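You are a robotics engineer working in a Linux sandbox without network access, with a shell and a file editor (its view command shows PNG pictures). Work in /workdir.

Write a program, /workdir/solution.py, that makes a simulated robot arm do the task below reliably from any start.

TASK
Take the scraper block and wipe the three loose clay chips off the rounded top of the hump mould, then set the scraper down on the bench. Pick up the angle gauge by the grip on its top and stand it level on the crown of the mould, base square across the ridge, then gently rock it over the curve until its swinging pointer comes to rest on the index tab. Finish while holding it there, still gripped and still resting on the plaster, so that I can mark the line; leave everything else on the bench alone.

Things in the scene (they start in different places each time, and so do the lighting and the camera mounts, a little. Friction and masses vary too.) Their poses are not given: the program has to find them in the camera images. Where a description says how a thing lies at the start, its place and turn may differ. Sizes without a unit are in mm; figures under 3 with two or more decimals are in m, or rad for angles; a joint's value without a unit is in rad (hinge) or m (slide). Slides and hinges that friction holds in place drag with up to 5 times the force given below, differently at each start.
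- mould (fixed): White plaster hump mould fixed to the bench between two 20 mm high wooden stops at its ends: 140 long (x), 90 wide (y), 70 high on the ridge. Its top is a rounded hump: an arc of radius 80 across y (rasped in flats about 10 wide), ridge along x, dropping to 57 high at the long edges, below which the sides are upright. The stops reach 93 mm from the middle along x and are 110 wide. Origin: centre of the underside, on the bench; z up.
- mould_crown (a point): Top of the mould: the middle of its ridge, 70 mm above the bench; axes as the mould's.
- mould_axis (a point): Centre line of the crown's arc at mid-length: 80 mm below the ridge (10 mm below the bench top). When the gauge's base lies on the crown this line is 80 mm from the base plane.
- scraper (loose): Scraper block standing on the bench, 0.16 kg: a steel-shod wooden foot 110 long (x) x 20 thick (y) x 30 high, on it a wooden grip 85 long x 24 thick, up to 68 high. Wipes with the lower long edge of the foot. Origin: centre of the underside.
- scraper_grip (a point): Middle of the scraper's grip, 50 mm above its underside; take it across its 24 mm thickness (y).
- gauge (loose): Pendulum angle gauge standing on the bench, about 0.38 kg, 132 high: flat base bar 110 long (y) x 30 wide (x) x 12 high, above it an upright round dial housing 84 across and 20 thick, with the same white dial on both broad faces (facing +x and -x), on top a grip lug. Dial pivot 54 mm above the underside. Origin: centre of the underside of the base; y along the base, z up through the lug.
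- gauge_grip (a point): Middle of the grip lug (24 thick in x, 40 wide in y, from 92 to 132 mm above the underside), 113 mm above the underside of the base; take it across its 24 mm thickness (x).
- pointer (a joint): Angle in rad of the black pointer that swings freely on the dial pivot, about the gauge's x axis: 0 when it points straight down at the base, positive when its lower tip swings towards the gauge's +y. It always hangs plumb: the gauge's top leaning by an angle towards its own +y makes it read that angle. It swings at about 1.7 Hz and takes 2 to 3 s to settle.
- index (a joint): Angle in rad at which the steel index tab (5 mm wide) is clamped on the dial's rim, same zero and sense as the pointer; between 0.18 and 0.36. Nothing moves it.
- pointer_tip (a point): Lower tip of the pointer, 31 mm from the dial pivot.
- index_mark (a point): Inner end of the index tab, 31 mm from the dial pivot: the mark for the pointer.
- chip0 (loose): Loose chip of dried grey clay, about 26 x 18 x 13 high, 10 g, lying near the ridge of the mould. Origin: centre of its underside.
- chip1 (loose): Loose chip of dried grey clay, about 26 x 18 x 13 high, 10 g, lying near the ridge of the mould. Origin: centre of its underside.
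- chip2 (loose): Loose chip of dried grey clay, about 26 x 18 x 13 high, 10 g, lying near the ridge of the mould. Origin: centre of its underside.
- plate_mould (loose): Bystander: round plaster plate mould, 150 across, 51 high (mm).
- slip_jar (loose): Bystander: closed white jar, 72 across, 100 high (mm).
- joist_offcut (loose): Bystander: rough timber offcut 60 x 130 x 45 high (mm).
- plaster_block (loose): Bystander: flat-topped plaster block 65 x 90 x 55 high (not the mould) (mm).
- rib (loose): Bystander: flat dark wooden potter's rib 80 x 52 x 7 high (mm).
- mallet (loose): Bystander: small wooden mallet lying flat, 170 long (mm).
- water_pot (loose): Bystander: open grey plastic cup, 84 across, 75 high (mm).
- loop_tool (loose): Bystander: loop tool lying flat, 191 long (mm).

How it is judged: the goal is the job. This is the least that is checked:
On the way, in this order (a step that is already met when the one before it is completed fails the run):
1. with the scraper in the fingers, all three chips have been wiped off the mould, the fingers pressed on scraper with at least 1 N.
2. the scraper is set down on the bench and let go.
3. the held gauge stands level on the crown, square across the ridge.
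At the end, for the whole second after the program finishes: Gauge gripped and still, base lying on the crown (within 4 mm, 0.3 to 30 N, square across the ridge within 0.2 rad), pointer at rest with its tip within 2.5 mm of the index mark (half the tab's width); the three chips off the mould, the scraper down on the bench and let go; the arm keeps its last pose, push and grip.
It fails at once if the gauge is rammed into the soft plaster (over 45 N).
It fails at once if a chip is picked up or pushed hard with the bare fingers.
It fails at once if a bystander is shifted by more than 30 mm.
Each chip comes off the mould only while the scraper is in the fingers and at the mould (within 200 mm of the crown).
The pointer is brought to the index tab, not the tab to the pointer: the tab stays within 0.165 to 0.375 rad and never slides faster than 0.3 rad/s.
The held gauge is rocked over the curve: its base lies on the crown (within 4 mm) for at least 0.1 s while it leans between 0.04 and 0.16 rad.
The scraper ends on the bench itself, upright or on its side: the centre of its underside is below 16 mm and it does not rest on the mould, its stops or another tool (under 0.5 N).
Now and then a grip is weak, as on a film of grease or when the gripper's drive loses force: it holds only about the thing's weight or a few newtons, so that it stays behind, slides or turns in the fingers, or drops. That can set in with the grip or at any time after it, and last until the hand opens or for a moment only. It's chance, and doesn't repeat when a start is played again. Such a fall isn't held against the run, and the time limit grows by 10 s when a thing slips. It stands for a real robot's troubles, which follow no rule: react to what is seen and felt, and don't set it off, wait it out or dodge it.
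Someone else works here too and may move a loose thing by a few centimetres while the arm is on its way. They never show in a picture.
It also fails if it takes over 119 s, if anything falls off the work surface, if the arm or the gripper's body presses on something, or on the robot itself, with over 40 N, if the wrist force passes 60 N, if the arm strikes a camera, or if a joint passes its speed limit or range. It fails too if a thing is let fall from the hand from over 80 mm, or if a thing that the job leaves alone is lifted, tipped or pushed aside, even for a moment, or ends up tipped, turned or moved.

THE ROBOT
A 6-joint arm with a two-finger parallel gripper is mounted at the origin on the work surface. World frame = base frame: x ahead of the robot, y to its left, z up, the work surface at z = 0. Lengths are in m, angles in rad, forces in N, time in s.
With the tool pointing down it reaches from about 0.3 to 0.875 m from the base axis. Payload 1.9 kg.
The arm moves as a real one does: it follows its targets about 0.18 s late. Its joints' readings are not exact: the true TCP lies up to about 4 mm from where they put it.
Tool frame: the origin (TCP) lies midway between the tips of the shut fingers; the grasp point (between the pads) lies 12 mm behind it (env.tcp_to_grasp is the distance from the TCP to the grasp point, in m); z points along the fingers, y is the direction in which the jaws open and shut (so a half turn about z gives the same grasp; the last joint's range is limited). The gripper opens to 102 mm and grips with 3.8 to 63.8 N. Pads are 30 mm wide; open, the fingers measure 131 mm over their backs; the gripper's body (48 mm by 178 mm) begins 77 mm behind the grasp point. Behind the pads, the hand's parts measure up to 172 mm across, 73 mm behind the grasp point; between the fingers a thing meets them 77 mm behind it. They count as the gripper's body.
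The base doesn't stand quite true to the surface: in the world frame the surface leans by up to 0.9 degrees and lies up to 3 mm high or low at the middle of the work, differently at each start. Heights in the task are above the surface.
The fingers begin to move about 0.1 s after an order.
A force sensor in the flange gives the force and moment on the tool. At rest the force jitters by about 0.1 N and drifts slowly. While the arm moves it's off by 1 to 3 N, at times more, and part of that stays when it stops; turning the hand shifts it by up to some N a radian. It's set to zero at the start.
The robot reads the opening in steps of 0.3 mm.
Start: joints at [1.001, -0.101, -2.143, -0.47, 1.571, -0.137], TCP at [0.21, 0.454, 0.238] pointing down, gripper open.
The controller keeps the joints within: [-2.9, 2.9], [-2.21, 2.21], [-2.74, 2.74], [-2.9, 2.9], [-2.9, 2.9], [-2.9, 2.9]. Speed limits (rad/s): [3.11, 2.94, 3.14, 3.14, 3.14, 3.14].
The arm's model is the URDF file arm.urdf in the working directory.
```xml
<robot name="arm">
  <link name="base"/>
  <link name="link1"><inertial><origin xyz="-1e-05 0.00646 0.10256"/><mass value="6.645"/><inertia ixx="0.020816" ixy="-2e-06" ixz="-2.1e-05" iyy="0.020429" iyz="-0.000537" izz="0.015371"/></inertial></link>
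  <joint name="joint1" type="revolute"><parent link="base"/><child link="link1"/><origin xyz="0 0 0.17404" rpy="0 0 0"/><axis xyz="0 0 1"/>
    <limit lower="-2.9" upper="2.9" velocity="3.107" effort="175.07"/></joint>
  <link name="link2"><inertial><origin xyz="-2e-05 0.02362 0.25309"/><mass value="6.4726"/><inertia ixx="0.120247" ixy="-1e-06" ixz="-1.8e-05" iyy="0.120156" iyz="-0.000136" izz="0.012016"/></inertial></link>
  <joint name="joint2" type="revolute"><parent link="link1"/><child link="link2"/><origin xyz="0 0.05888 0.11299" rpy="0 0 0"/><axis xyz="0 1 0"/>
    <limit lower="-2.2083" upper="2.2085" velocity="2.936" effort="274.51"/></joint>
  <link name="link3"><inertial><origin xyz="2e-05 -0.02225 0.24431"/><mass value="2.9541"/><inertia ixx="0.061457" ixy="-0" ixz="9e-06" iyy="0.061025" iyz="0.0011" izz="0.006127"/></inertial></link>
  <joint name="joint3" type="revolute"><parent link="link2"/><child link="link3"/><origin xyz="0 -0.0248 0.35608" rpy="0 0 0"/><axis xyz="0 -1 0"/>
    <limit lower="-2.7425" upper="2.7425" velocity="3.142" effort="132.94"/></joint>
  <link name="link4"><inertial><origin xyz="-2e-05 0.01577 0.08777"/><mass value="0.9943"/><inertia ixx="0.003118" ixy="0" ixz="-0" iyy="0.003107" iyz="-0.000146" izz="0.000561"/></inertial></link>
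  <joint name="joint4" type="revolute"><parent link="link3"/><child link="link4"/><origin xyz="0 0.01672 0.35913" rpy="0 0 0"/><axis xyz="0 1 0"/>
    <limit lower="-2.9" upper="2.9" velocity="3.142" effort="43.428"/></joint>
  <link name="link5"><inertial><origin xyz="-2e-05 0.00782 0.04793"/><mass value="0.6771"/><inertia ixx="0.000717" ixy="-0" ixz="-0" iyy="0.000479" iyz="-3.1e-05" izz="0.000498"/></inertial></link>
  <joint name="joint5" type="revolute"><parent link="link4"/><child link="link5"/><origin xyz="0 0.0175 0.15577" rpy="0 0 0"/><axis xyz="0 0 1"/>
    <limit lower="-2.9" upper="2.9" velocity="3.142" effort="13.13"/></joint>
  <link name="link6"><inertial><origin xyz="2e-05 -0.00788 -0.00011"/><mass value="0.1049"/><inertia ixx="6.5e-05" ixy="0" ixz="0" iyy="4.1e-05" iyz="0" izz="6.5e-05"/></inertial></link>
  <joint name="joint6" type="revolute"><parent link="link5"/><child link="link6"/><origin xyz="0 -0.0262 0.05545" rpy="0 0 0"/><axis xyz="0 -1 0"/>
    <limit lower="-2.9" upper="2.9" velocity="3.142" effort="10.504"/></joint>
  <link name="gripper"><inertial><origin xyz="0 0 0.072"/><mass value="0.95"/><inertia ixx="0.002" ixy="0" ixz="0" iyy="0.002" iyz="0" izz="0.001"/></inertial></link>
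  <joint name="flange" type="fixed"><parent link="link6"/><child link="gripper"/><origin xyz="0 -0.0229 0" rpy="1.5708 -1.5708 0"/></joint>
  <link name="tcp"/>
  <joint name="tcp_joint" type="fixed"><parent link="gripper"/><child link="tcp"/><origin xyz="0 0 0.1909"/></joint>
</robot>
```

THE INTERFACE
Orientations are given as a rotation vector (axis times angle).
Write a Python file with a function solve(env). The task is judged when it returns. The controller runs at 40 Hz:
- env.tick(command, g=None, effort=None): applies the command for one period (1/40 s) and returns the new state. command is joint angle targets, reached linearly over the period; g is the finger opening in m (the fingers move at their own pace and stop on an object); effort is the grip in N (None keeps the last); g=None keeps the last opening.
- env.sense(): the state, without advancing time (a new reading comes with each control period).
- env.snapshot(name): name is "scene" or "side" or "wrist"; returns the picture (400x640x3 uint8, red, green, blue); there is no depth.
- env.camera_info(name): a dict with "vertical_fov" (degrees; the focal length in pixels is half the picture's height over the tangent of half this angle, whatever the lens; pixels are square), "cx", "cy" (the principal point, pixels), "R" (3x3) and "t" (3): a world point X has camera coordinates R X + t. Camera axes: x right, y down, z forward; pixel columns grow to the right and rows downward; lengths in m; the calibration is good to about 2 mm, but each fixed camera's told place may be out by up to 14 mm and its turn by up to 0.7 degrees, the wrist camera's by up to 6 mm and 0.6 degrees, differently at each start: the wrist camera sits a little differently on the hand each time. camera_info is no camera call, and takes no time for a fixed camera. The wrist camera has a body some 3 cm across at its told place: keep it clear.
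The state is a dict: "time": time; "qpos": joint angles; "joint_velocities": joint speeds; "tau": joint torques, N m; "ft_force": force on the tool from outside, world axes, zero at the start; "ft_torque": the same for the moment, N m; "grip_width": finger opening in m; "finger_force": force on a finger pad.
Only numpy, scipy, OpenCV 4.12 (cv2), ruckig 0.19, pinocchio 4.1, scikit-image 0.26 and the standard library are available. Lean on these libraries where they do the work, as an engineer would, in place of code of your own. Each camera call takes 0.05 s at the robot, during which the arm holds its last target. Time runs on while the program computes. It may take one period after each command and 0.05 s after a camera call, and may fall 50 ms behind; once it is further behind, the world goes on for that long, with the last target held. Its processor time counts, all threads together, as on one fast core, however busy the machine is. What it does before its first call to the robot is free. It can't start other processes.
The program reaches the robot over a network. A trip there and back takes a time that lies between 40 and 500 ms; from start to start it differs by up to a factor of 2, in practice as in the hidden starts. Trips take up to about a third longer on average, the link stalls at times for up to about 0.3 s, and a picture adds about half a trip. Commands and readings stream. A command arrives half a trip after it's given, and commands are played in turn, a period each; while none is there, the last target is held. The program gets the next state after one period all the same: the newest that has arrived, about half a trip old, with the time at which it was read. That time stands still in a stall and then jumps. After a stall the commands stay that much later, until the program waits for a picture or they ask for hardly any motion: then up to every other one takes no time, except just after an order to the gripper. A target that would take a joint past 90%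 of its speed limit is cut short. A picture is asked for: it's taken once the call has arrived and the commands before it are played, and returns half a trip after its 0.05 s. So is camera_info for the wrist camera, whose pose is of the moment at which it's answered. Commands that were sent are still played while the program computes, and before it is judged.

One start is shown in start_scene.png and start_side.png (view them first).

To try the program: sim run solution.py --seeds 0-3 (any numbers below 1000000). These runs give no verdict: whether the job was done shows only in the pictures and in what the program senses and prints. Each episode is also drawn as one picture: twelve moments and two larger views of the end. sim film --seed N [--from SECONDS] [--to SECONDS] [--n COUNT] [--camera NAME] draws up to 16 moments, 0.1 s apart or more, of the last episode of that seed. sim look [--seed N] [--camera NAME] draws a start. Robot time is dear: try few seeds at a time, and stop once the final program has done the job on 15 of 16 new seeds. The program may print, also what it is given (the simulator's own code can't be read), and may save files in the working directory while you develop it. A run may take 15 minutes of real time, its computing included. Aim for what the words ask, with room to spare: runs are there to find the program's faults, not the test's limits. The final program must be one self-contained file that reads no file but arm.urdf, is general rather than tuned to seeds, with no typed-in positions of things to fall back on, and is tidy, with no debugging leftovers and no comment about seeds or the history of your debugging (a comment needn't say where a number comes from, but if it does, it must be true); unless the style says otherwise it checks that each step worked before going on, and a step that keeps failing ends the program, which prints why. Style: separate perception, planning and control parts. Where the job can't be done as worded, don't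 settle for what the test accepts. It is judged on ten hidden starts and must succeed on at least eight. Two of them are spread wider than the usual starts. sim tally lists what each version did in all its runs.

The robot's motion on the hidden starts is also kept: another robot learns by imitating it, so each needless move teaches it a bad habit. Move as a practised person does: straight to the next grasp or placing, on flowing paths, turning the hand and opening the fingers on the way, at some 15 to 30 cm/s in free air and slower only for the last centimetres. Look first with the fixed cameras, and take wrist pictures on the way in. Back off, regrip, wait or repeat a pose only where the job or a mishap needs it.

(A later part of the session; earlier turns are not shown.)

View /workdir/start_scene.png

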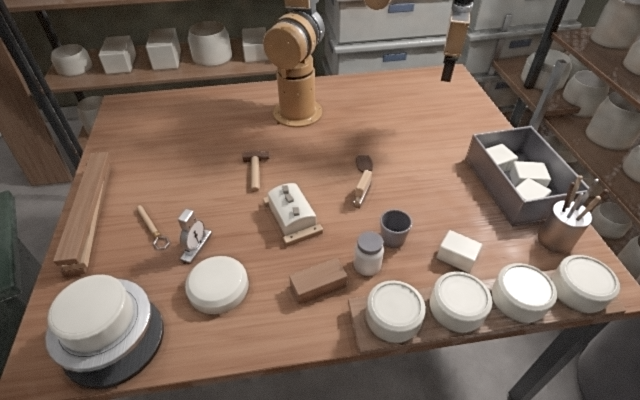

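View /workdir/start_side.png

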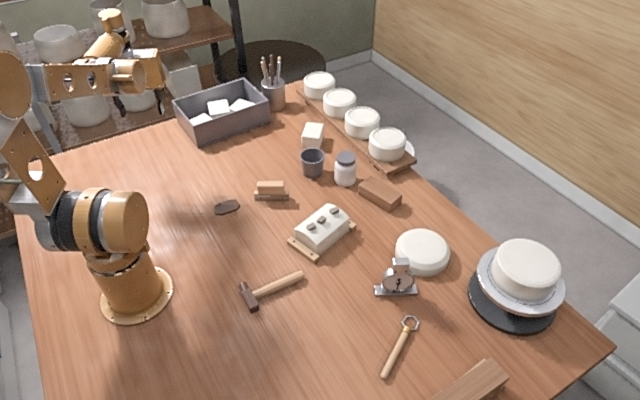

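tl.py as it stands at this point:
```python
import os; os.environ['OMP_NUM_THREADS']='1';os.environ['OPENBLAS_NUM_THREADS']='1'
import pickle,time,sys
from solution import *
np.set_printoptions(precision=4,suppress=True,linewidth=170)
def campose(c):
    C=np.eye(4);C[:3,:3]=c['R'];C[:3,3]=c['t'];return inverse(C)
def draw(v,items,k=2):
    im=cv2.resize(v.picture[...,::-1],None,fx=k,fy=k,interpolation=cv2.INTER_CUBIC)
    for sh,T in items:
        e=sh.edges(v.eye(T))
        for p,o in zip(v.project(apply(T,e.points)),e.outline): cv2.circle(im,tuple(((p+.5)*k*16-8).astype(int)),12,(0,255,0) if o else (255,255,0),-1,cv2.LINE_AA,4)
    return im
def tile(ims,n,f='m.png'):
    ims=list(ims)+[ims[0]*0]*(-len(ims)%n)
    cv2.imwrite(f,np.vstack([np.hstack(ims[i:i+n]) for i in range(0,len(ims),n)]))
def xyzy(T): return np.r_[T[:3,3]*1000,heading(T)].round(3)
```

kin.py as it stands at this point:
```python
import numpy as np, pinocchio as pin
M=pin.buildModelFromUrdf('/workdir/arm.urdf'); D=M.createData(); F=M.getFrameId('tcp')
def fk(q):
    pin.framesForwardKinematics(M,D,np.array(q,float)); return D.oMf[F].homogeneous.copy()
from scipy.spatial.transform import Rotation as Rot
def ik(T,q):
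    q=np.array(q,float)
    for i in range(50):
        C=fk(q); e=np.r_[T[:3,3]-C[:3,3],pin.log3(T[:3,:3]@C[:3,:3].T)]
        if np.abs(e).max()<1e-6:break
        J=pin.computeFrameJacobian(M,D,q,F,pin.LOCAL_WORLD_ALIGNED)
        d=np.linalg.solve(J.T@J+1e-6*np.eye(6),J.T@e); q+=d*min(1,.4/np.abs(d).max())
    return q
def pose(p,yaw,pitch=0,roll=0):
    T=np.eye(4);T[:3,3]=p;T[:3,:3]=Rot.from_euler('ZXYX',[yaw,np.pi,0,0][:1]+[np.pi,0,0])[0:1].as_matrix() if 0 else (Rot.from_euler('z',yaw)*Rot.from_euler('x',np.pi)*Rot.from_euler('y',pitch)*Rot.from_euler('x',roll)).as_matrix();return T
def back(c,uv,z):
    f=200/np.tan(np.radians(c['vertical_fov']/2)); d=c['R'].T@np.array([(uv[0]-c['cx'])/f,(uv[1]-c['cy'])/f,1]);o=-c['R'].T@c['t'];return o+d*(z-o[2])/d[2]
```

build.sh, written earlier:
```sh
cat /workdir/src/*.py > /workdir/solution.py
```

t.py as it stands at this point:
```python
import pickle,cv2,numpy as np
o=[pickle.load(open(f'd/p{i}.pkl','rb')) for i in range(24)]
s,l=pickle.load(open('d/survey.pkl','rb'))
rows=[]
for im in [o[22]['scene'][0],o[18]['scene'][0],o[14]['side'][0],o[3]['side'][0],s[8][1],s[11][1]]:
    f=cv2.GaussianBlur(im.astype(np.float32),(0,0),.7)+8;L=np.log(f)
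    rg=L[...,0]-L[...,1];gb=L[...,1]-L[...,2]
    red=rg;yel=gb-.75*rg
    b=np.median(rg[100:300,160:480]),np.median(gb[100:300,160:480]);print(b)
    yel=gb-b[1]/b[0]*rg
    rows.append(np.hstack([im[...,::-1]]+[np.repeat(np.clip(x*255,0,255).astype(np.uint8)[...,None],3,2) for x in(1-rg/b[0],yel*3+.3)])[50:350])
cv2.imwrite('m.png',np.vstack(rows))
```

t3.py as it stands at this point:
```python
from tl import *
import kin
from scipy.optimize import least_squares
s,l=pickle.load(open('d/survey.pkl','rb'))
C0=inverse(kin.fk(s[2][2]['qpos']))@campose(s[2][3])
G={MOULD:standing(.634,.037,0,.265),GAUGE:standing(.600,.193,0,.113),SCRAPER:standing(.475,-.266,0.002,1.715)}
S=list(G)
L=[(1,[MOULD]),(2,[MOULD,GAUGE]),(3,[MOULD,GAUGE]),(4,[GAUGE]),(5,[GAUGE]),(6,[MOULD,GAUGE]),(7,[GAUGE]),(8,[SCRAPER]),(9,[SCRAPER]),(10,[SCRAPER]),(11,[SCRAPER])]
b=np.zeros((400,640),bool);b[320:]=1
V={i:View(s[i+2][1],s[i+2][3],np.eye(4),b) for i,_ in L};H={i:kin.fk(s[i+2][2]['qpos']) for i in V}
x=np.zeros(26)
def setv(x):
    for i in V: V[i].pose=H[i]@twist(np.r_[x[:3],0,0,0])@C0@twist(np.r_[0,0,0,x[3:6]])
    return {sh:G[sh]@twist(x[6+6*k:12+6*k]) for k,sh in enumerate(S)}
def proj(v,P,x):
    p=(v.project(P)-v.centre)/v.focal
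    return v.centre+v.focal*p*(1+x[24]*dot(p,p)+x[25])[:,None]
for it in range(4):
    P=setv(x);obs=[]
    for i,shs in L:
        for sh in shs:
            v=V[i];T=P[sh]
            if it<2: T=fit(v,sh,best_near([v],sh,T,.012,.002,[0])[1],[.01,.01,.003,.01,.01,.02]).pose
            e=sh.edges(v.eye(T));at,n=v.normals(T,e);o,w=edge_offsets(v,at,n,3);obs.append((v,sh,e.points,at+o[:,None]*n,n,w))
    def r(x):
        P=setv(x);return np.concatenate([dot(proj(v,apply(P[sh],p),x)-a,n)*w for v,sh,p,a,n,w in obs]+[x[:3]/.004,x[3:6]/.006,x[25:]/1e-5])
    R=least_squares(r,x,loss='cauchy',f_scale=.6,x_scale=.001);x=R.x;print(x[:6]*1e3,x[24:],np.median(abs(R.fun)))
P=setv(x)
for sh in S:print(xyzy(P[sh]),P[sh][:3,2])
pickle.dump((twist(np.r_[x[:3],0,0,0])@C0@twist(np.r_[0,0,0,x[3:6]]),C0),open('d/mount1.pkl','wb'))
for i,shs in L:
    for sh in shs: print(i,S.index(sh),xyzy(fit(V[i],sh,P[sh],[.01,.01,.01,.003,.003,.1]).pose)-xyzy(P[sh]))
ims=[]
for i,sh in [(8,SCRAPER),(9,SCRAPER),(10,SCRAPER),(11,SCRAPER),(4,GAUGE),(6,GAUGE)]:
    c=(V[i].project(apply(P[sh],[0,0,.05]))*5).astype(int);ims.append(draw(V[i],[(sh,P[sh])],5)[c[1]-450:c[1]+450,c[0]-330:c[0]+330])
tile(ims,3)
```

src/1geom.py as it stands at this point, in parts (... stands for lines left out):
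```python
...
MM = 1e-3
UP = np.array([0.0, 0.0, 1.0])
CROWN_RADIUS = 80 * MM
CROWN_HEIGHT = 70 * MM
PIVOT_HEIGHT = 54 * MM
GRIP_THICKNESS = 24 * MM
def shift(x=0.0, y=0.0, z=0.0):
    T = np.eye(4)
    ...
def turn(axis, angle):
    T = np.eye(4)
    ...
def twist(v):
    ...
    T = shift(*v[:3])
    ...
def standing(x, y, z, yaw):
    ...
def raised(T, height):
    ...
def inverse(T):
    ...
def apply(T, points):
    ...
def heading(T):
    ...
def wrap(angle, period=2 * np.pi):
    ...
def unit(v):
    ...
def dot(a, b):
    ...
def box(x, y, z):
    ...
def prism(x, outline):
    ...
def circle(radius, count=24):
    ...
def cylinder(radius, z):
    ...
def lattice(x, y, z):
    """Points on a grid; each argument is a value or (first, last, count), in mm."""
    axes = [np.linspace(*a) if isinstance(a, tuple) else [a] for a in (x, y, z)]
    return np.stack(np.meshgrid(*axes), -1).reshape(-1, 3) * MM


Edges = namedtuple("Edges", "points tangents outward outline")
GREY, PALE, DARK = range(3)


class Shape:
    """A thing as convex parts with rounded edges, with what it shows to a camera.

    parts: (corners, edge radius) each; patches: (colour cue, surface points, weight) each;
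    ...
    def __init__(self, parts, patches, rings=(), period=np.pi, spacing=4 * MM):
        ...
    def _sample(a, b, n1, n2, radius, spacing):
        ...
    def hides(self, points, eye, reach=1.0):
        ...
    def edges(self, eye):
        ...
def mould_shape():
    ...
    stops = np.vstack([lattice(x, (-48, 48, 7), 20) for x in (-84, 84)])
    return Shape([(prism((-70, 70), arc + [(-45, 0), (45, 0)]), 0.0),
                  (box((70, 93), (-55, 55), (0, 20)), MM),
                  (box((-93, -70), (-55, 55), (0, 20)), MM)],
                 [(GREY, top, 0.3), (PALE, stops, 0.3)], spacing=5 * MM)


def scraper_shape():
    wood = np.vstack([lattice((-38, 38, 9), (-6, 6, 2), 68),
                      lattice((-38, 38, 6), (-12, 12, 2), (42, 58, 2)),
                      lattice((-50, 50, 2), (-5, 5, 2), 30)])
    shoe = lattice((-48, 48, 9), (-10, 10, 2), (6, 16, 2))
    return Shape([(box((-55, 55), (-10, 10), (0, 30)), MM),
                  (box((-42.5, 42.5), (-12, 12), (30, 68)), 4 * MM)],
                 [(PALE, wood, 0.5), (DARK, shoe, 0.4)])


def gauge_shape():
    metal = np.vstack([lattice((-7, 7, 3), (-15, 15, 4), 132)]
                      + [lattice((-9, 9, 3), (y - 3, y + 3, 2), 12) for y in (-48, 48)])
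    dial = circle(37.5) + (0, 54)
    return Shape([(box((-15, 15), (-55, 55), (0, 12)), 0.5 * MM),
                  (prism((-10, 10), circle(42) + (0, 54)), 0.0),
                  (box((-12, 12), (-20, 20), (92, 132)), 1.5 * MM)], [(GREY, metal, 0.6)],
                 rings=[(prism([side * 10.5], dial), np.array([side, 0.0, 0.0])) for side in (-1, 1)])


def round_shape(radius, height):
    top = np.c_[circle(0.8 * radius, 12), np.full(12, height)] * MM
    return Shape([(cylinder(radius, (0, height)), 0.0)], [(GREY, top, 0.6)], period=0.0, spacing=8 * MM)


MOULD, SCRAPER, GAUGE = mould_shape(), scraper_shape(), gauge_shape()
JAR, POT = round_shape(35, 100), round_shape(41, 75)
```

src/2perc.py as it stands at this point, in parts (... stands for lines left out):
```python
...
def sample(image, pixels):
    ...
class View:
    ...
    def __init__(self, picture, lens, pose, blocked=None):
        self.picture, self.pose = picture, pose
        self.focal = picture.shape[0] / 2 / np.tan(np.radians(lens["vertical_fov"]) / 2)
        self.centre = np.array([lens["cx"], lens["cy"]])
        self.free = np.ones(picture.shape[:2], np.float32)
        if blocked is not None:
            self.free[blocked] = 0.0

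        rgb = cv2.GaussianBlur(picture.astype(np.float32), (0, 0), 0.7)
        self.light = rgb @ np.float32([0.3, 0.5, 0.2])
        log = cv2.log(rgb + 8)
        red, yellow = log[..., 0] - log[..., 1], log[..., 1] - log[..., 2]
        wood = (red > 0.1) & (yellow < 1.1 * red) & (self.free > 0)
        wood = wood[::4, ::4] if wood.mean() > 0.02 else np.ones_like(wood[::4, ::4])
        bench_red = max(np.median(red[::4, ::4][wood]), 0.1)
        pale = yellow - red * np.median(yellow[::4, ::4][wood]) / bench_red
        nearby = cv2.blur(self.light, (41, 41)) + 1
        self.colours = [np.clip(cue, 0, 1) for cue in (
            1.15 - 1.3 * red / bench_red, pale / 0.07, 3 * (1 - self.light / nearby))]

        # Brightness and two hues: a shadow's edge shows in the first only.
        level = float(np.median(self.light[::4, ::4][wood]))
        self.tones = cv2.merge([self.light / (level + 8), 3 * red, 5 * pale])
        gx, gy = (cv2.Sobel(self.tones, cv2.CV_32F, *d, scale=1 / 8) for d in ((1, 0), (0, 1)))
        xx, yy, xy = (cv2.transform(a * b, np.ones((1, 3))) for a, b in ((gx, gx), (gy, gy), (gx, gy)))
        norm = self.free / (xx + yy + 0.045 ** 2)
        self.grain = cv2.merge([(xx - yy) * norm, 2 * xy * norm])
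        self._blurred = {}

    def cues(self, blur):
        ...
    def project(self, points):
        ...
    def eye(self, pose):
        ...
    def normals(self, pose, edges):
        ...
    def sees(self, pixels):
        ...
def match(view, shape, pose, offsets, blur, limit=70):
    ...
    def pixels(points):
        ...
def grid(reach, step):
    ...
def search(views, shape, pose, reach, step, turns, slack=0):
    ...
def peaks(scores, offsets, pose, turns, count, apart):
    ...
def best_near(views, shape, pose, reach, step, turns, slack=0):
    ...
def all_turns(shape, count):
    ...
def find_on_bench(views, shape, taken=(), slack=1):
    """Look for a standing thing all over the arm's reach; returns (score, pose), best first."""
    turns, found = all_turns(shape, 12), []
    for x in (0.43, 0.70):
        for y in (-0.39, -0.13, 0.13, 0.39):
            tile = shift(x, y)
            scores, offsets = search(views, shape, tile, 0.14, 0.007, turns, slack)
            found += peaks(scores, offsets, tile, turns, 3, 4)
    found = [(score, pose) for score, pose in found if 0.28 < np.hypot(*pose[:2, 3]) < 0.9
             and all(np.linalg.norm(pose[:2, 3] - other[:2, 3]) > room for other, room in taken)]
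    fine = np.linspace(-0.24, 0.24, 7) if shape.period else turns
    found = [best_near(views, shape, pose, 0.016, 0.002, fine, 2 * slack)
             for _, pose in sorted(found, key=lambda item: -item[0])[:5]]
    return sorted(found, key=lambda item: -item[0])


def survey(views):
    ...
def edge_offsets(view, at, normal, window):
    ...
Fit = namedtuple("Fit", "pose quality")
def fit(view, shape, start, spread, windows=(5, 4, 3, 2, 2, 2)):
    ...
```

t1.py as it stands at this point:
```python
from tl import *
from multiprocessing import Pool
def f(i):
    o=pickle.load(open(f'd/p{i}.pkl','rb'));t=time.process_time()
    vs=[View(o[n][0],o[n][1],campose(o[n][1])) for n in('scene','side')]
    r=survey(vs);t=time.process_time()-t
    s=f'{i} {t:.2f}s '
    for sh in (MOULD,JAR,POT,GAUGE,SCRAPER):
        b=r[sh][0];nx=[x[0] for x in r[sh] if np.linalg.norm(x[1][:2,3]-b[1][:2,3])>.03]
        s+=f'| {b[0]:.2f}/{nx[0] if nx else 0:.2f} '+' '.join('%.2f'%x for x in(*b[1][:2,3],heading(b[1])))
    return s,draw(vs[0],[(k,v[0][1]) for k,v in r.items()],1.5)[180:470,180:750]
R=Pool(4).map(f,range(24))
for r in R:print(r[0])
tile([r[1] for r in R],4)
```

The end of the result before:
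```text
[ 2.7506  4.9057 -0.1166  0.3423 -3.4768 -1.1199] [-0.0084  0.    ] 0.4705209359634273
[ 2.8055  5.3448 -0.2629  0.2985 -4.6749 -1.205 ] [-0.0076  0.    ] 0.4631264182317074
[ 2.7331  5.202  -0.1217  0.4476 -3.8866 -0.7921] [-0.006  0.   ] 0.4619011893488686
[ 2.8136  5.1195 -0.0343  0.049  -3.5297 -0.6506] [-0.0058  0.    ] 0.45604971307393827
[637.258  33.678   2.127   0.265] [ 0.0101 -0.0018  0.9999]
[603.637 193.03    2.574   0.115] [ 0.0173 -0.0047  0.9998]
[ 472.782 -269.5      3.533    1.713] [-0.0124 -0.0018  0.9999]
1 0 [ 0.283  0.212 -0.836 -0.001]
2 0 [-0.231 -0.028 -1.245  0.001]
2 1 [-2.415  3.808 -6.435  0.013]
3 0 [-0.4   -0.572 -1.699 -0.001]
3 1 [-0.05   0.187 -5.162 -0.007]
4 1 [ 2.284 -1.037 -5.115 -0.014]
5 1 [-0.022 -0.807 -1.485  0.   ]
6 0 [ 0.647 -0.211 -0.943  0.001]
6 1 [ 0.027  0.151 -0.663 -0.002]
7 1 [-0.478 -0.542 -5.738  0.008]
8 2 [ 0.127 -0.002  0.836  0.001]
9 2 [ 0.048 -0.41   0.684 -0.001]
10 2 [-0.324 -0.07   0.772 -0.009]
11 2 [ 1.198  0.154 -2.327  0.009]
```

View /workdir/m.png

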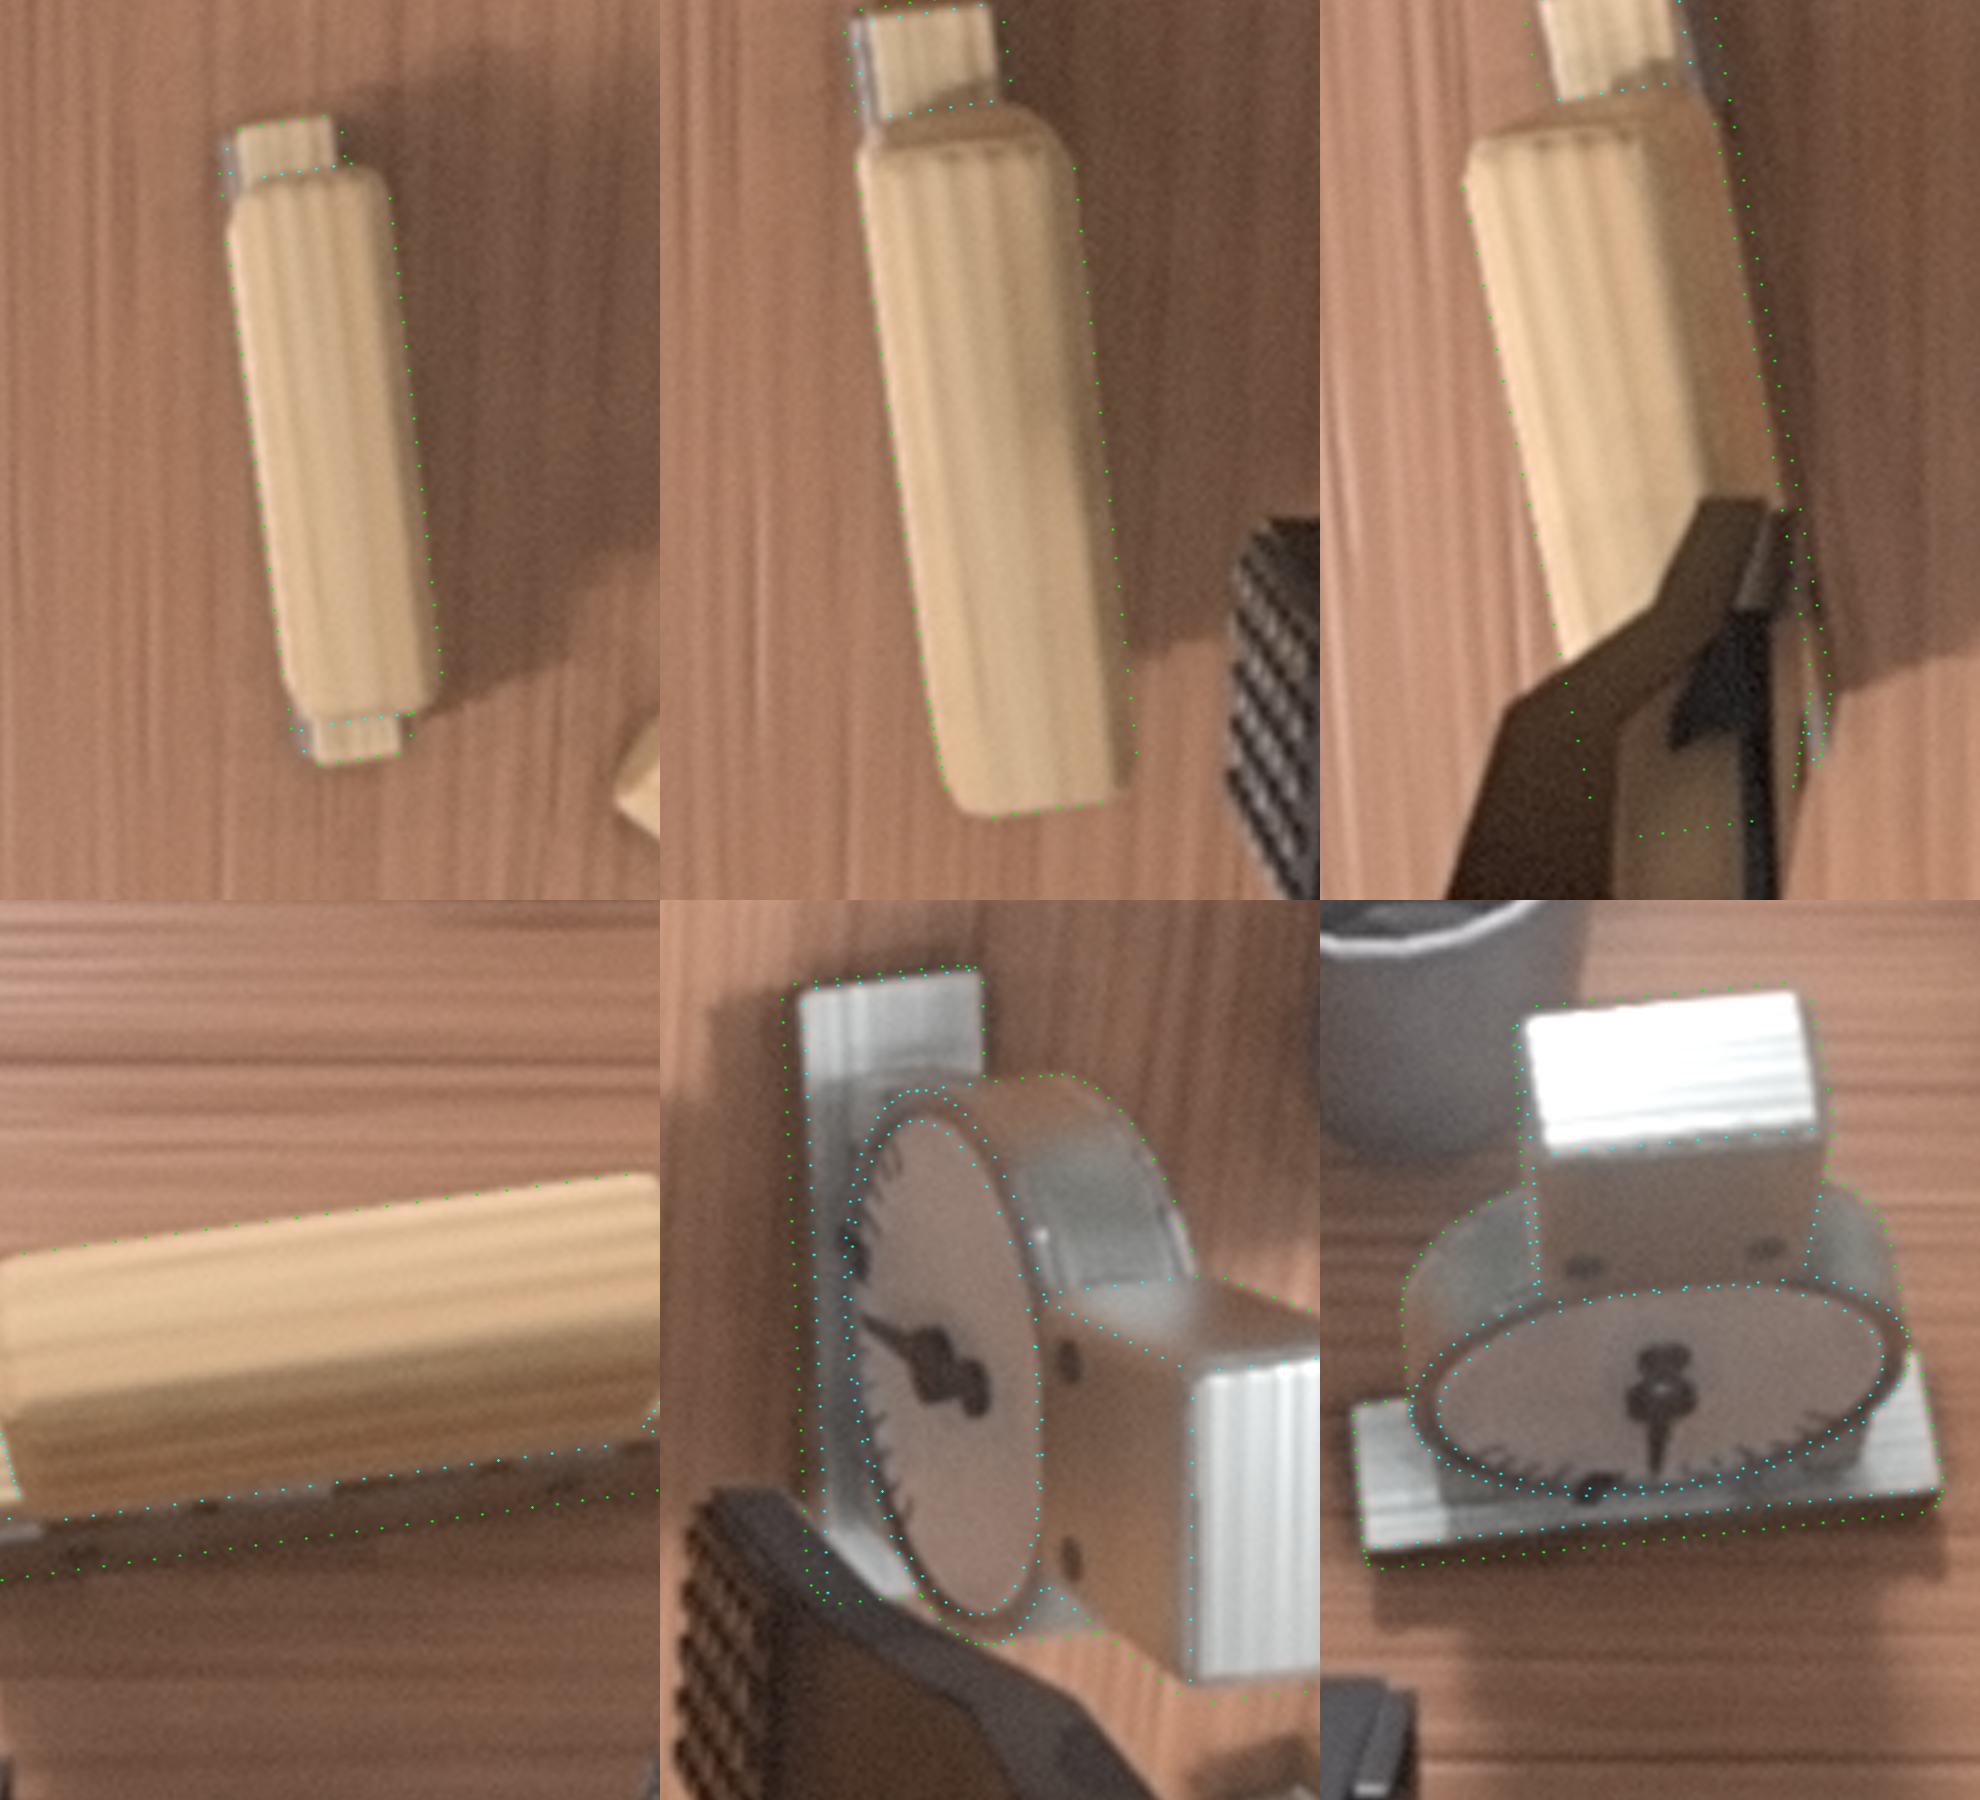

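```bash
cd /workdir; cat > t4.py <<'E'
from tl import *
s,l=pickle.load(open('d/survey.pkl','rb'));C,C0=pickle.load(open('d/mount1.pkl','rb'))
ims=[]
for i in (0,9):
  v=View(s[i+2][1],s[i+2][3],C);w=s[i+2][2]['grip_width']*500
  im=cv2.resize(v.picture[...,::-1],None,fx=6,fy=6,interpolation=cv2.INTER_CUBIC);im=(255*(im/255.)**.7).astype(np.uint8)
  for sg in(-1,1):
    for P,c in[(box((-15,15),(sg*w,sg*w+sg*.01),(-23,0)),(0,255,0))]:
      for p in v.project(P):cv2.circle(im,tuple((p*6+2.5).astype(int)),3,c,-1)
    c=int(v.project(np.array([0,sg*(w+10)*MM,0]))[0]*6);crop=im[220*6:340*6,c-450:c+450].copy()
    for u in range(0,640,10):
      if c-450<u*6<c+450: cv2.putText(crop,str(u),(u*6-c+450+2,14),0,.4,(0,0,0));cv2.line(crop,(u*6-c+452,0),(u*6-c+452,25),(0,0,0))
    for u in range(220,340,10): cv2.putText(crop,str(u),(0,u*6-1320),0,.4,(0,0,0));cv2.line(crop,(0,u*6-1318),(35,u*6-1318),(0,0,0))
    ims.append(crop)
tile(ims,2)
E
python t4.py
```

View /workdir/m.png

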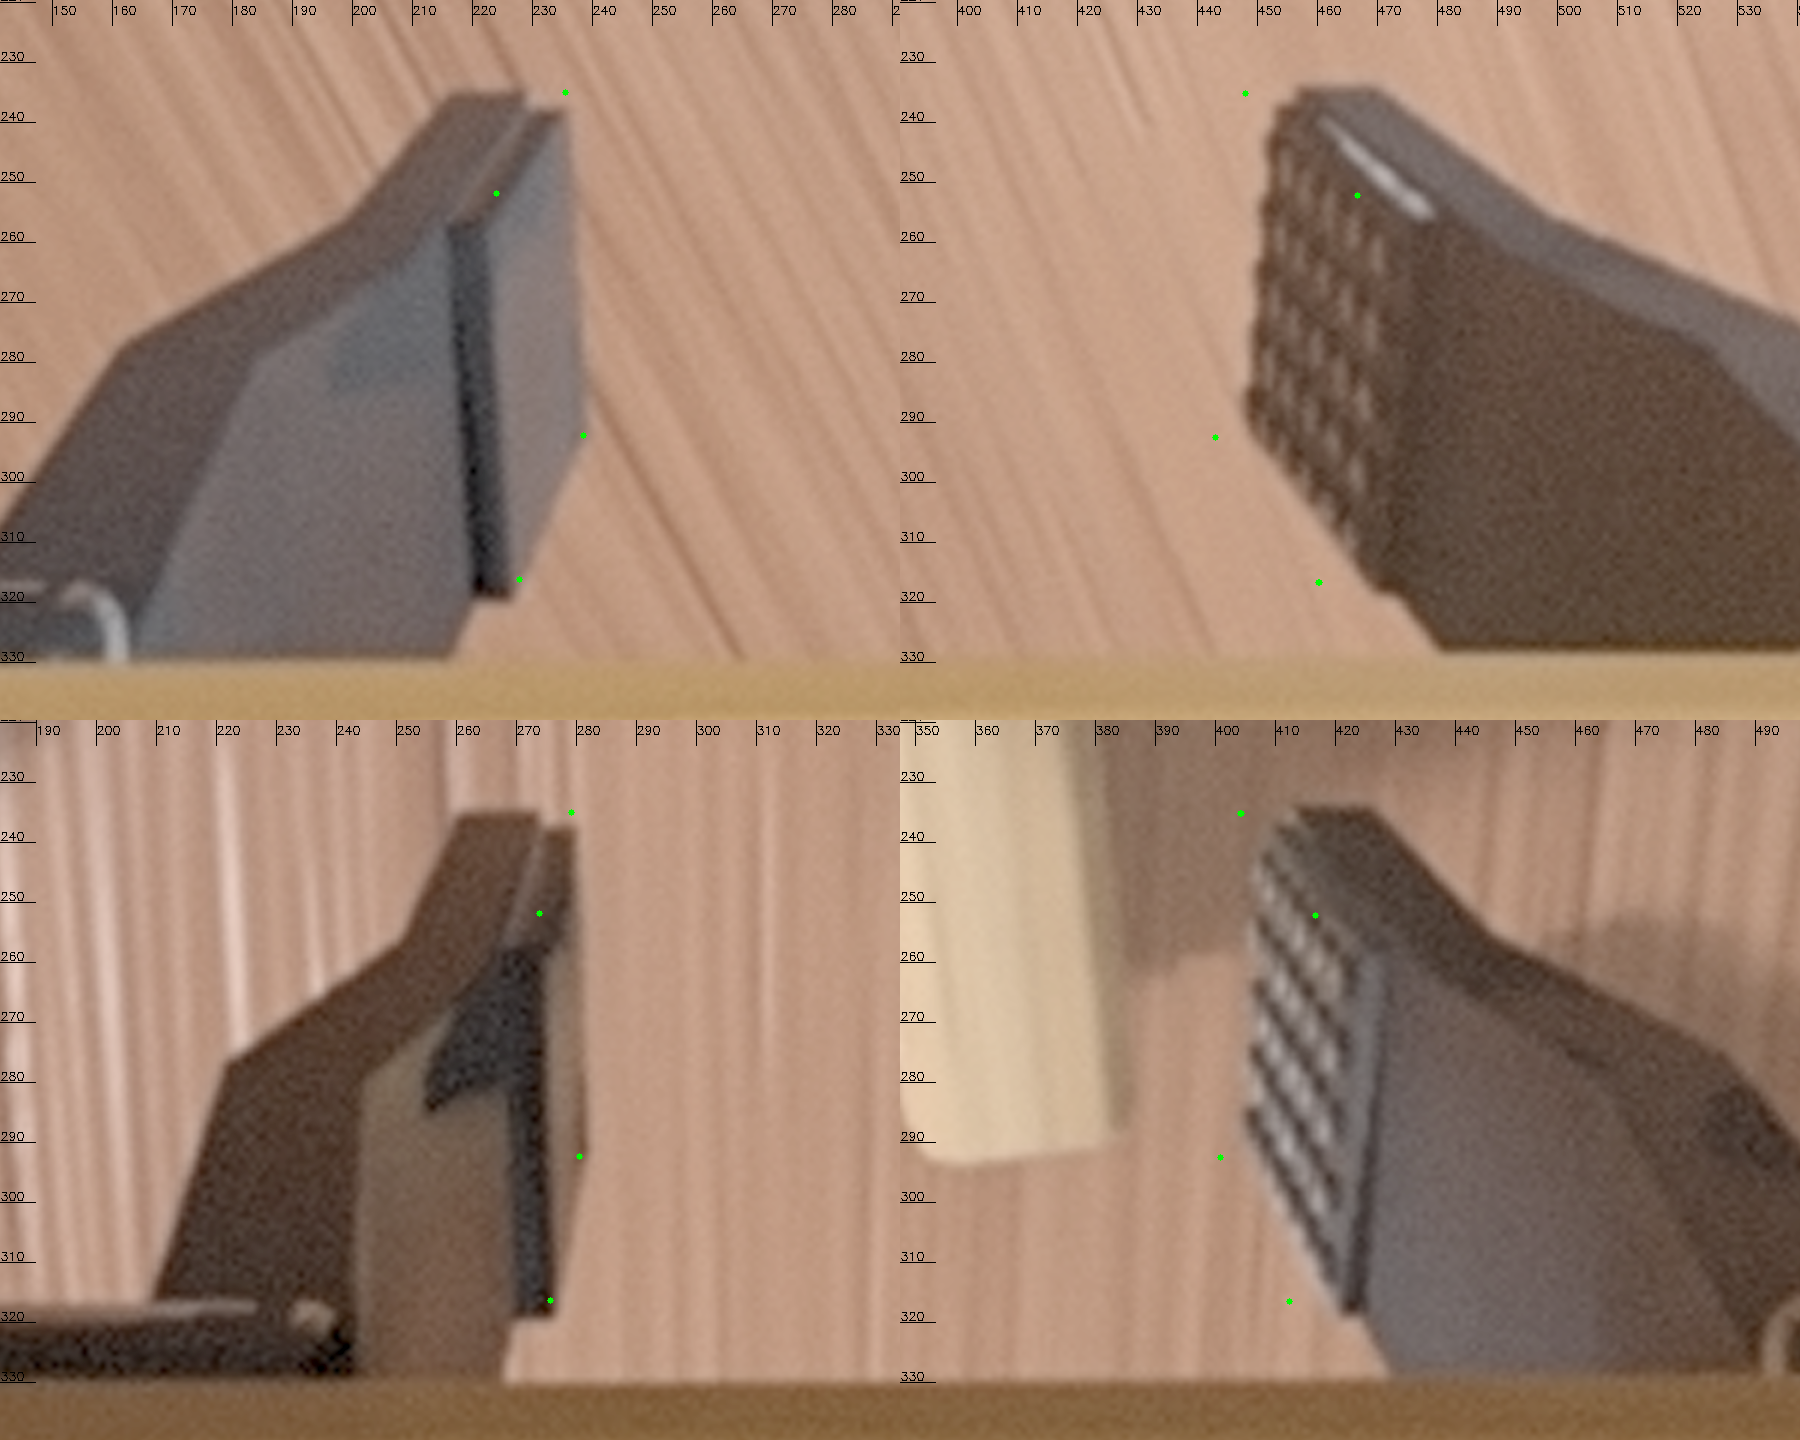

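```bash
cd /workdir; cat > t4.py <<'E'
from tl import *
s,l=pickle.load(open('d/survey.pkl','rb'));C,C0=pickle.load(open('d/mount1.pkl','rb'))
v=View(s[2][1],s[2][3],C)
for w,pts in [(51,[(229,235),(216.5,235),(199,256.3),(161.5,277),(141,306)]),(51,[(457,234.3),(470,234.3),(499,255.5),(540,273)]),(30,[(273.5,235),(260,235),(250.5,256.5),(221.5,276.5),(209.5,316)]),(30,[(413,234),(426,234),(446,255.5),(485,275.5),(497,290)])]:
    for p in pts:
        d=C[:3,:3]@np.r_[(p-v.centre)/v.focal,1];P=(C[:3,3]+d*(.015-C[0,3])/d[0])*1e3;print(w,p,round(abs(P[1])-w,1),P[2].round(1))
E
python t4.py
```

```text
51 (229, 235) 3.1 -0.1
51 (216.5, 235) 9.1 -0.2
51 (199, 256.3) 9.0 -28.2
51 (161.5, 277) 16.1 -48.3
51 (141, 306) 13.9 -69.1
51 (457, 234.3) 4.8 1.3
51 (470, 234.3) 11.1 1.4
51 (499, 255.5) 11.7 -26.8
51 (540, 273) 18.4 -44.3
30 (273.5, 235) 2.7 -0.1
30 (260, 235) 9.2 -0.1
30 (250.5, 256.5) 8.9 -28.3
30 (221.5, 276.5) 15.9 -47.8
30 (209.5, 316) 12.7 -74.8
30 (413, 234) 4.7 1.7
30 (426, 234) 11.0 1.8
30 (446, 255.5) 11.0 -26.9
30 (485, 275.5) 18.4 -46.6
30 (497, 290) 17.3 -58.1
```

```bash
cd /workdir; python - <<'E'
p='src/1geom.py';s=open(p).read()
a=s.index("def scraper_shape");b=s.index("def round_shape")
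s=s[:a]+'''def scraper_shape():
    wood = np.vstack([lattice((-38, 38, 9), (-6, 6, 2), 68),
                      lattice((-38, 38, 6), (-12, 12, 2), (42, 58, 2)),
                      lattice((-50, 50, 2), (-5, 5, 2), 30)])
    return Shape([(box((-55, 55), (-10, 10), (0, 20)), 0.5 * MM),
                  (box((-55, 55), (-8.3, 8.3), (10, 30)), 0.5 * MM),
                  (box((-42.5, 42.5), (-12, 12), (30, 68)), 4 * MM)], [(PALE, wood, 0.6)])


def gauge_shape():
    """The lug's bevel mirrors the bench, so its visible top is smaller than the lug."""
    metal = np.vstack([lattice((-7, 7, 3), (-15, 15, 4), 132)]
                      + [lattice((-9, 9, 3), (y - 3, y + 3, 2), 12) for y in (-48, 48)])
    dial = circle(37.5) + (0, 54)
    return Shape([(box((-14.7, 14.7), (-54.7, 54.7), (0, 12)), 0.0),
                  (prism((-10, 10), circle(42) + (0, 54)), 0.0),
                  (box((-11, 11), (-19, 19), (92, 132)), 0.0)], [(GREY, metal, 0.6)],
                 rings=[(prism([side * 10.5], dial), np.array([side, 0.0, 0.0])) for side in (-1, 1)])


def handle_shape():
    """The handle of the mallet or the loop tool, which is of the same wood as the scraper."""
    return Shape([(prism((-60, 60), circle(9, 12) + (0, 10)), 0.0)],
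                 [(PALE, lattice((-55, 55, 12), 0, 19), 0.6)])


def finger_parts(opening):
    """Pad, tip and shank of both fingers in the tool frame."""
    outlines = [(14.5, [(0.8, -0.5), (3.8, -0.5), (3.8, -24), (0.8, -24)]),
                (15, [(3.8, 0.5), (10.1, 0.5), (10.1, -27.5), (3.8, -27.5)]),
                (15, [(3.8, -27.5), (10.1, -27.5), (17.2, -47), (15, -75), (3.8, -75)])]
    return [prism((-half, half), [(side * (y + opening / MM / 2), z) for y, z in outline])
            for side in (-1, 1) for half, outline in outlines]


'''+s[b:]
s=s.replace("GREY, PALE, DARK = range(3)","GREY, PALE = 0, 1").replace("JAR, POT = round_shape(35, 100), round_shape(41, 75)","JAR, POT, HANDLE = round_shape(35, 100), round_shape(41, 75), handle_shape()")
open(p,'w').write(s)
p='src/2perc.py';s=open(p).read()
s=s.replace("""        nearby = cv2.blur(self.light, (41, 41)) + 1
        self.colours = [np.clip(cue, 0, 1) for cue in (
            1.15 - 1.3 * red / bench_red, pale / 0.07, 3 * (1 - self.light / nearby))]
""","""        self.colours = [np.clip(1.15 - 1.3 * red / bench_red, 0, 1), np.clip(pale / 0.07, 0, 1)]
""")
s=s.replace('''             for _, pose in sorted(found, key=lambda item: -item[0])[:5]]
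''','''             for _, pose in sorted(found, key=lambda item: -item[0])[:5 if shape is SCRAPER else 3]]
    if shape is SCRAPER:
        rivals = [best_near(views, HANDLE, pose, 0.04, 0.004, fine[::2], slack)[0] for _, pose in found]
        found = [(score - max(0.0, rival - 0.7 * score), pose) for (score, pose), rival in zip(found, rivals)]
''')
s+='''def calibrate_mount(picture, lens, told, opening):
    """The wrist camera's true pose on the hand, from where the fingers show in its picture."""
    fingers = Shape([(part, 0.0) for part in finger_parts(opening)], [], spacing=1.5 * MM)
    fingers.drawn[:] = False
    view = View(picture, lens, told)
    view.free[int(view.project(np.array([15, 0, -60]) * MM)[1]):] = 0.0
    start = max((best_near([view], fingers, shift(z=z), 0.009, 0.00075, [0.0])
                 for z in np.linspace(-6, 6, 5) * MM), key=lambda item: item[0])[1]
    found = fit(view, fingers, start, [0.005] * 3 + [0.002, 0.002, 0.005], windows=(3, 2, 2))
    return inverse(found.pose) @ told, found.quality


def hand_mask(size, lens, mount, opening):
    """The pixels of a wrist picture that the hand itself covers."""
    focal = size[0] / 2 / np.tan(np.radians(lens["vertical_fov"]) / 2)

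    def pixels(points):
        local = apply(inverse(mount), points)
        return np.int32(np.round((lens["cx"], lens["cy"]) + focal * local[:, :2] / local[:, 2:]))

    mask = np.zeros(size, np.uint8)
    for part in finger_parts(opening):
        cv2.fillConvexPoly(mask, cv2.convexHull(pixels(part)), 1)
    mask[pixels(np.array([[15, 0, -73]]) * MM)[0, 1]:] = 1
    return cv2.dilate(mask, np.ones((7, 7), np.uint8)) > 0


'''
open(p,'w').write(s)
E
sh build.sh; python t1.py | cut -d'|' -f1,5,6;cat > t4.py <<'E'
from tl import *
s,l=pickle.load(open('d/survey.pkl','rb'));C,C0=pickle.load(open('d/mount1.pkl','rb'))
R=[];ims=[]
for i in range(24):
    o=pickle.load(open(f'd/p{i}.pkl','rb'));t=time.process_time()
    M,q=calibrate_mount(o['wrist'][0],s[2][3],C0,.102);R.append(np.r_[(M[:3,3]-C0[:3,3])*1e3,Rotation.from_matrix(M[:3,:3]@C0[:3,:3].T).as_rotvec()*1e3,q,time.process_time()-t]);print(i,R[-1].round(2))
    m=hand_mask((400,640),s[2][3],M,.102);im=o['wrist'][0][...,::-1].copy();im[m,1]+=60;ims.append(im[200:360])
print(np.mean(R,0),np.std(R,0));tile(ims[:12],3)
E
python t4.py; python t3.py | tail -19
```

```text
0 2.65s | 0.99/0.48 0.37 -0.28 2.78| 0.59/0.15 0.46 0.41 2.44
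1 2.65s | 0.99/0.50 0.61 0.18 0.16| 1.06/0.29 0.48 -0.27 1.73
2 2.68s | 0.78/0.48 0.59 0.32 0.08| 0.94/0.28 0.51 -0.24 -0.16
3 2.61s | 0.96/0.31 0.55 -0.36 2.09| 0.99/0.19 0.43 0.40 0.87
4 2.72s | 0.79/0.51 0.61 0.35 1.13| 0.89/0.23 0.62 -0.32 0.52
5 2.66s | 1.03/0.61 0.55 -0.20 2.88| 0.98/0.25 0.58 0.21 1.91
6 2.72s | 0.96/0.37 0.52 -0.30 1.23| 0.47/0.40 0.61 0.37 1.73
7 2.67s | 1.01/0.51 0.40 -0.22 2.44| 0.77/0.37 0.66 0.25 1.31
8 2.68s | 0.87/0.43 0.54 0.31 0.00| 0.63/0.35 0.52 -0.37 2.46
9 2.45s | 0.71/0.53 0.52 0.32 2.28| 0.55/0.24 0.47 -0.36 0.79
10 2.68s | 0.94/0.55 0.45 -0.25 1.49| 0.77/0.28 0.57 0.29 0.34
11 2.59s | 1.00/0.60 0.44 -0.36 1.31| 0.69/0.24 0.55 0.38 0.34
12 2.61s | 0.97/0.47 0.44 -0.27 1.91| 0.57/0.23 0.47 0.42 1.91
13 2.63s | 0.89/0.58 0.47 0.15 2.17| 0.98/0.09 0.56 -0.35 1.91
14 2.75s | 0.87/0.56 0.59 0.18 0.60| 0.91/-0.17 0.56 -0.34 0.08
15 2.66s | 0.92/0.56 0.50 -0.14 0.00| 0.86/0.32 0.41 0.31 0.97
16 2.32s | 0.95/0.52 0.51 0.30 0.52| 1.02/0.24 0.47 -0.37 1.23
17 2.32s | 1.07/0.00 0.57 -0.27 1.31| 0.79/0.40 0.46 0.22 2.54
18 2.59s | 0.97/0.50 0.53 -0.36 0.97| 0.85/0.30 0.53 0.29 0.71
19 2.70s | 0.93/0.55 0.59 -0.29 2.28| 0.56/0.23 0.55 0.39 1.81
20 2.56s | 0.88/0.55 0.55 0.22 2.78| 1.01/0.30 0.44 -0.29 0.68
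21 2.59s | 0.89/0.36 0.44 0.18 2.09| 0.71/0.26 0.54 -0.22 0.44
22 2.85s | 0.73/0.58 0.59 0.37 2.17| 0.92/0.12 0.45 -0.30 0.00
23 2.76s | 0.99/0.58 0.43 -0.21 0.52| 0.85/-0.22 0.56 0.29 1.41
0 [ 3.69 -2.26  0.87 -0.41  0.09  3.2   0.71  0.05]
1 [ 2.58  3.58  0.68 -0.18  0.12  1.63  0.66  0.05]
2 [ 4.79 -2.   -1.43  0.56 -0.07 -5.44  0.72  0.05]
3 [ 0.1  -0.6   1.64 -0.3   0.43  2.08  0.74  0.05]
4 [-1.05 -0.62 -5.23 -0.15  0.05  2.94  0.7   0.05]
5 [-4.16 -2.81 -2.42  0.48 -0.18 -8.21  0.67  0.05]
6 [ 0.6  -2.43  3.65 -0.25  0.29  2.21  0.62  0.05]
7 [ 0.38  0.82  1.09 -0.03  0.61  0.83  0.74  0.05]
8 [ 1.7   0.89  0.92  0.82  0.22 -7.1   0.73  0.05]
9 [ 0.15 -3.47  1.47  0.2  -0.37 -3.01  0.68  0.05]
10 [ 3.63  3.46 -3.3  -0.53  0.12  3.17  0.73  0.05]
11 [ 4.96 -2.87 -3.1   0.68 -0.   -4.67  0.68  0.05]
12 [-1.43 -0.11  3.83  0.15  0.41 -0.46  0.71  0.05]
13 [ 0.44 -4.01  1.92  0.57 -0.58 -3.47  0.63  0.05]
14 [ 2.78 -2.23  0.54  0.02  0.02 -1.99  0.65  0.05]
15 [-0.5   4.57  3.38  0.39  0.46 -4.28  0.63  0.05]
16 [ 3.35 -0.11  3.    0.47  0.26 -5.15  0.68  0.05]
17 [-3.28 -0.23  3.98  0.55  0.2  -7.66  0.72  0.05]
18 [ 3.72 -2.12  4.01  0.54  0.18 -7.38  0.72  0.05]
19 [ 1.87  2.13 -0.94  0.7  -0.5  -6.85  0.71  0.05]
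20 [ 0.03 -0.91  1.73 -0.1   0.54  0.6   0.71  0.05]
21 [-1.68 -0.88  1.37  0.27 -0.34 -0.66  0.69  0.05]
22 [ 2.46 -1.79 -1.8   0.23 -0.18 -3.68  0.71  0.05]
23 [ 2.01 -1.21  3.31  0.38  0.32 -1.79  0.64  0.05]
[ 1.1311 -0.6332  0.7996  0.2119  0.0883 -2.2984  0.6906  0.0508] [2.3684 2.2161 2.523  0.3764 0.3142 3.7188 0.0359 0.0018]
[ 2.9653  4.5055 -0.0228 -1.2331 -2.0704 -1.0443] [-0.0053  0.    ] 0.4421187422498946
[ 2.866   4.1939  0.4276 -1.3518 -0.8678 -0.2668] [-0.0044  0.    ] 0.43835397912893653
[636.806  33.624   1.846   0.265] [ 0.0113 -0.0005  0.9999]
[603.269 192.712   2.005   0.114] [0.0199 0.0007 0.9998]
[ 472.414 -269.035    2.62     1.716] [-0.002  -0.0016  1.    ]
1 0 [ 0.243  0.174 -0.855 -0.001]
2 0 [-0.2   -0.037 -1.249  0.001]
2 1 [-0.4   -0.265 -0.816  0.002]
3 0 [-0.417 -0.575 -1.544 -0.001]
3 1 [ 0.354 -0.213 -0.23  -0.005]
4 1 [ 0.155 -0.138 -0.312 -0.003]
5 1 [ 0.144 -0.464 -0.649 -0.006]
6 0 [ 0.654 -0.181 -0.801  0.   ]
6 1 [-0.2    0.234 -0.164 -0.005]
7 1 [-0.131 -0.279 -2.413  0.016]
8 2 [ 0.147 -0.042  1.981 -0.003]
9 2 [ 0.153 -0.115  0.469 -0.004]
10 2 [-0.656 -0.194  2.178  0.002]
11 2 [ 0.727  0.05  -1.629  0.006]
```

```bash
cd /workdir; cat > t5.py <<'E'
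from tl import *
import kin
s,l=pickle.load(open('d/survey.pkl','rb'));C,C0=pickle.load(open('d/mount1.pkl','rb'))
ims=[]
for i in (4,6,1):
    v=View(s[i+2][1],s[i+2][3],kin.fk(s[i+2][2]['qpos'])@C)
    T=fit(v,GAUGE,standing(.603,.1927,.002,.114),[.01,.01,.01,.01,.01,.1]).pose
    sd=np.sign(v.eye(T)[0]);y,z=np.meshgrid(np.linspace(-50,50,600),np.linspace(100,0,600))
    P=np.stack([y*0+sd*10.5,y,z],-1)*MM
    im=cv2.remap(v.picture[...,::-1],v.project(apply(T,P)).astype(np.float32),None,cv2.INTER_CUBIC)
    im=cv2.normalize(im,None,0,330,cv2.NORM_MINMAX)
    for r in(31,37.5,42):cv2.circle(im,(300,276),int(r*6),(0,255,0),1)
    cv2.circle(im,(300,276),2,(0,255,0),1)
    ims.append(im)
tile(ims,3)
E
python t5.py
```

View /workdir/m.png

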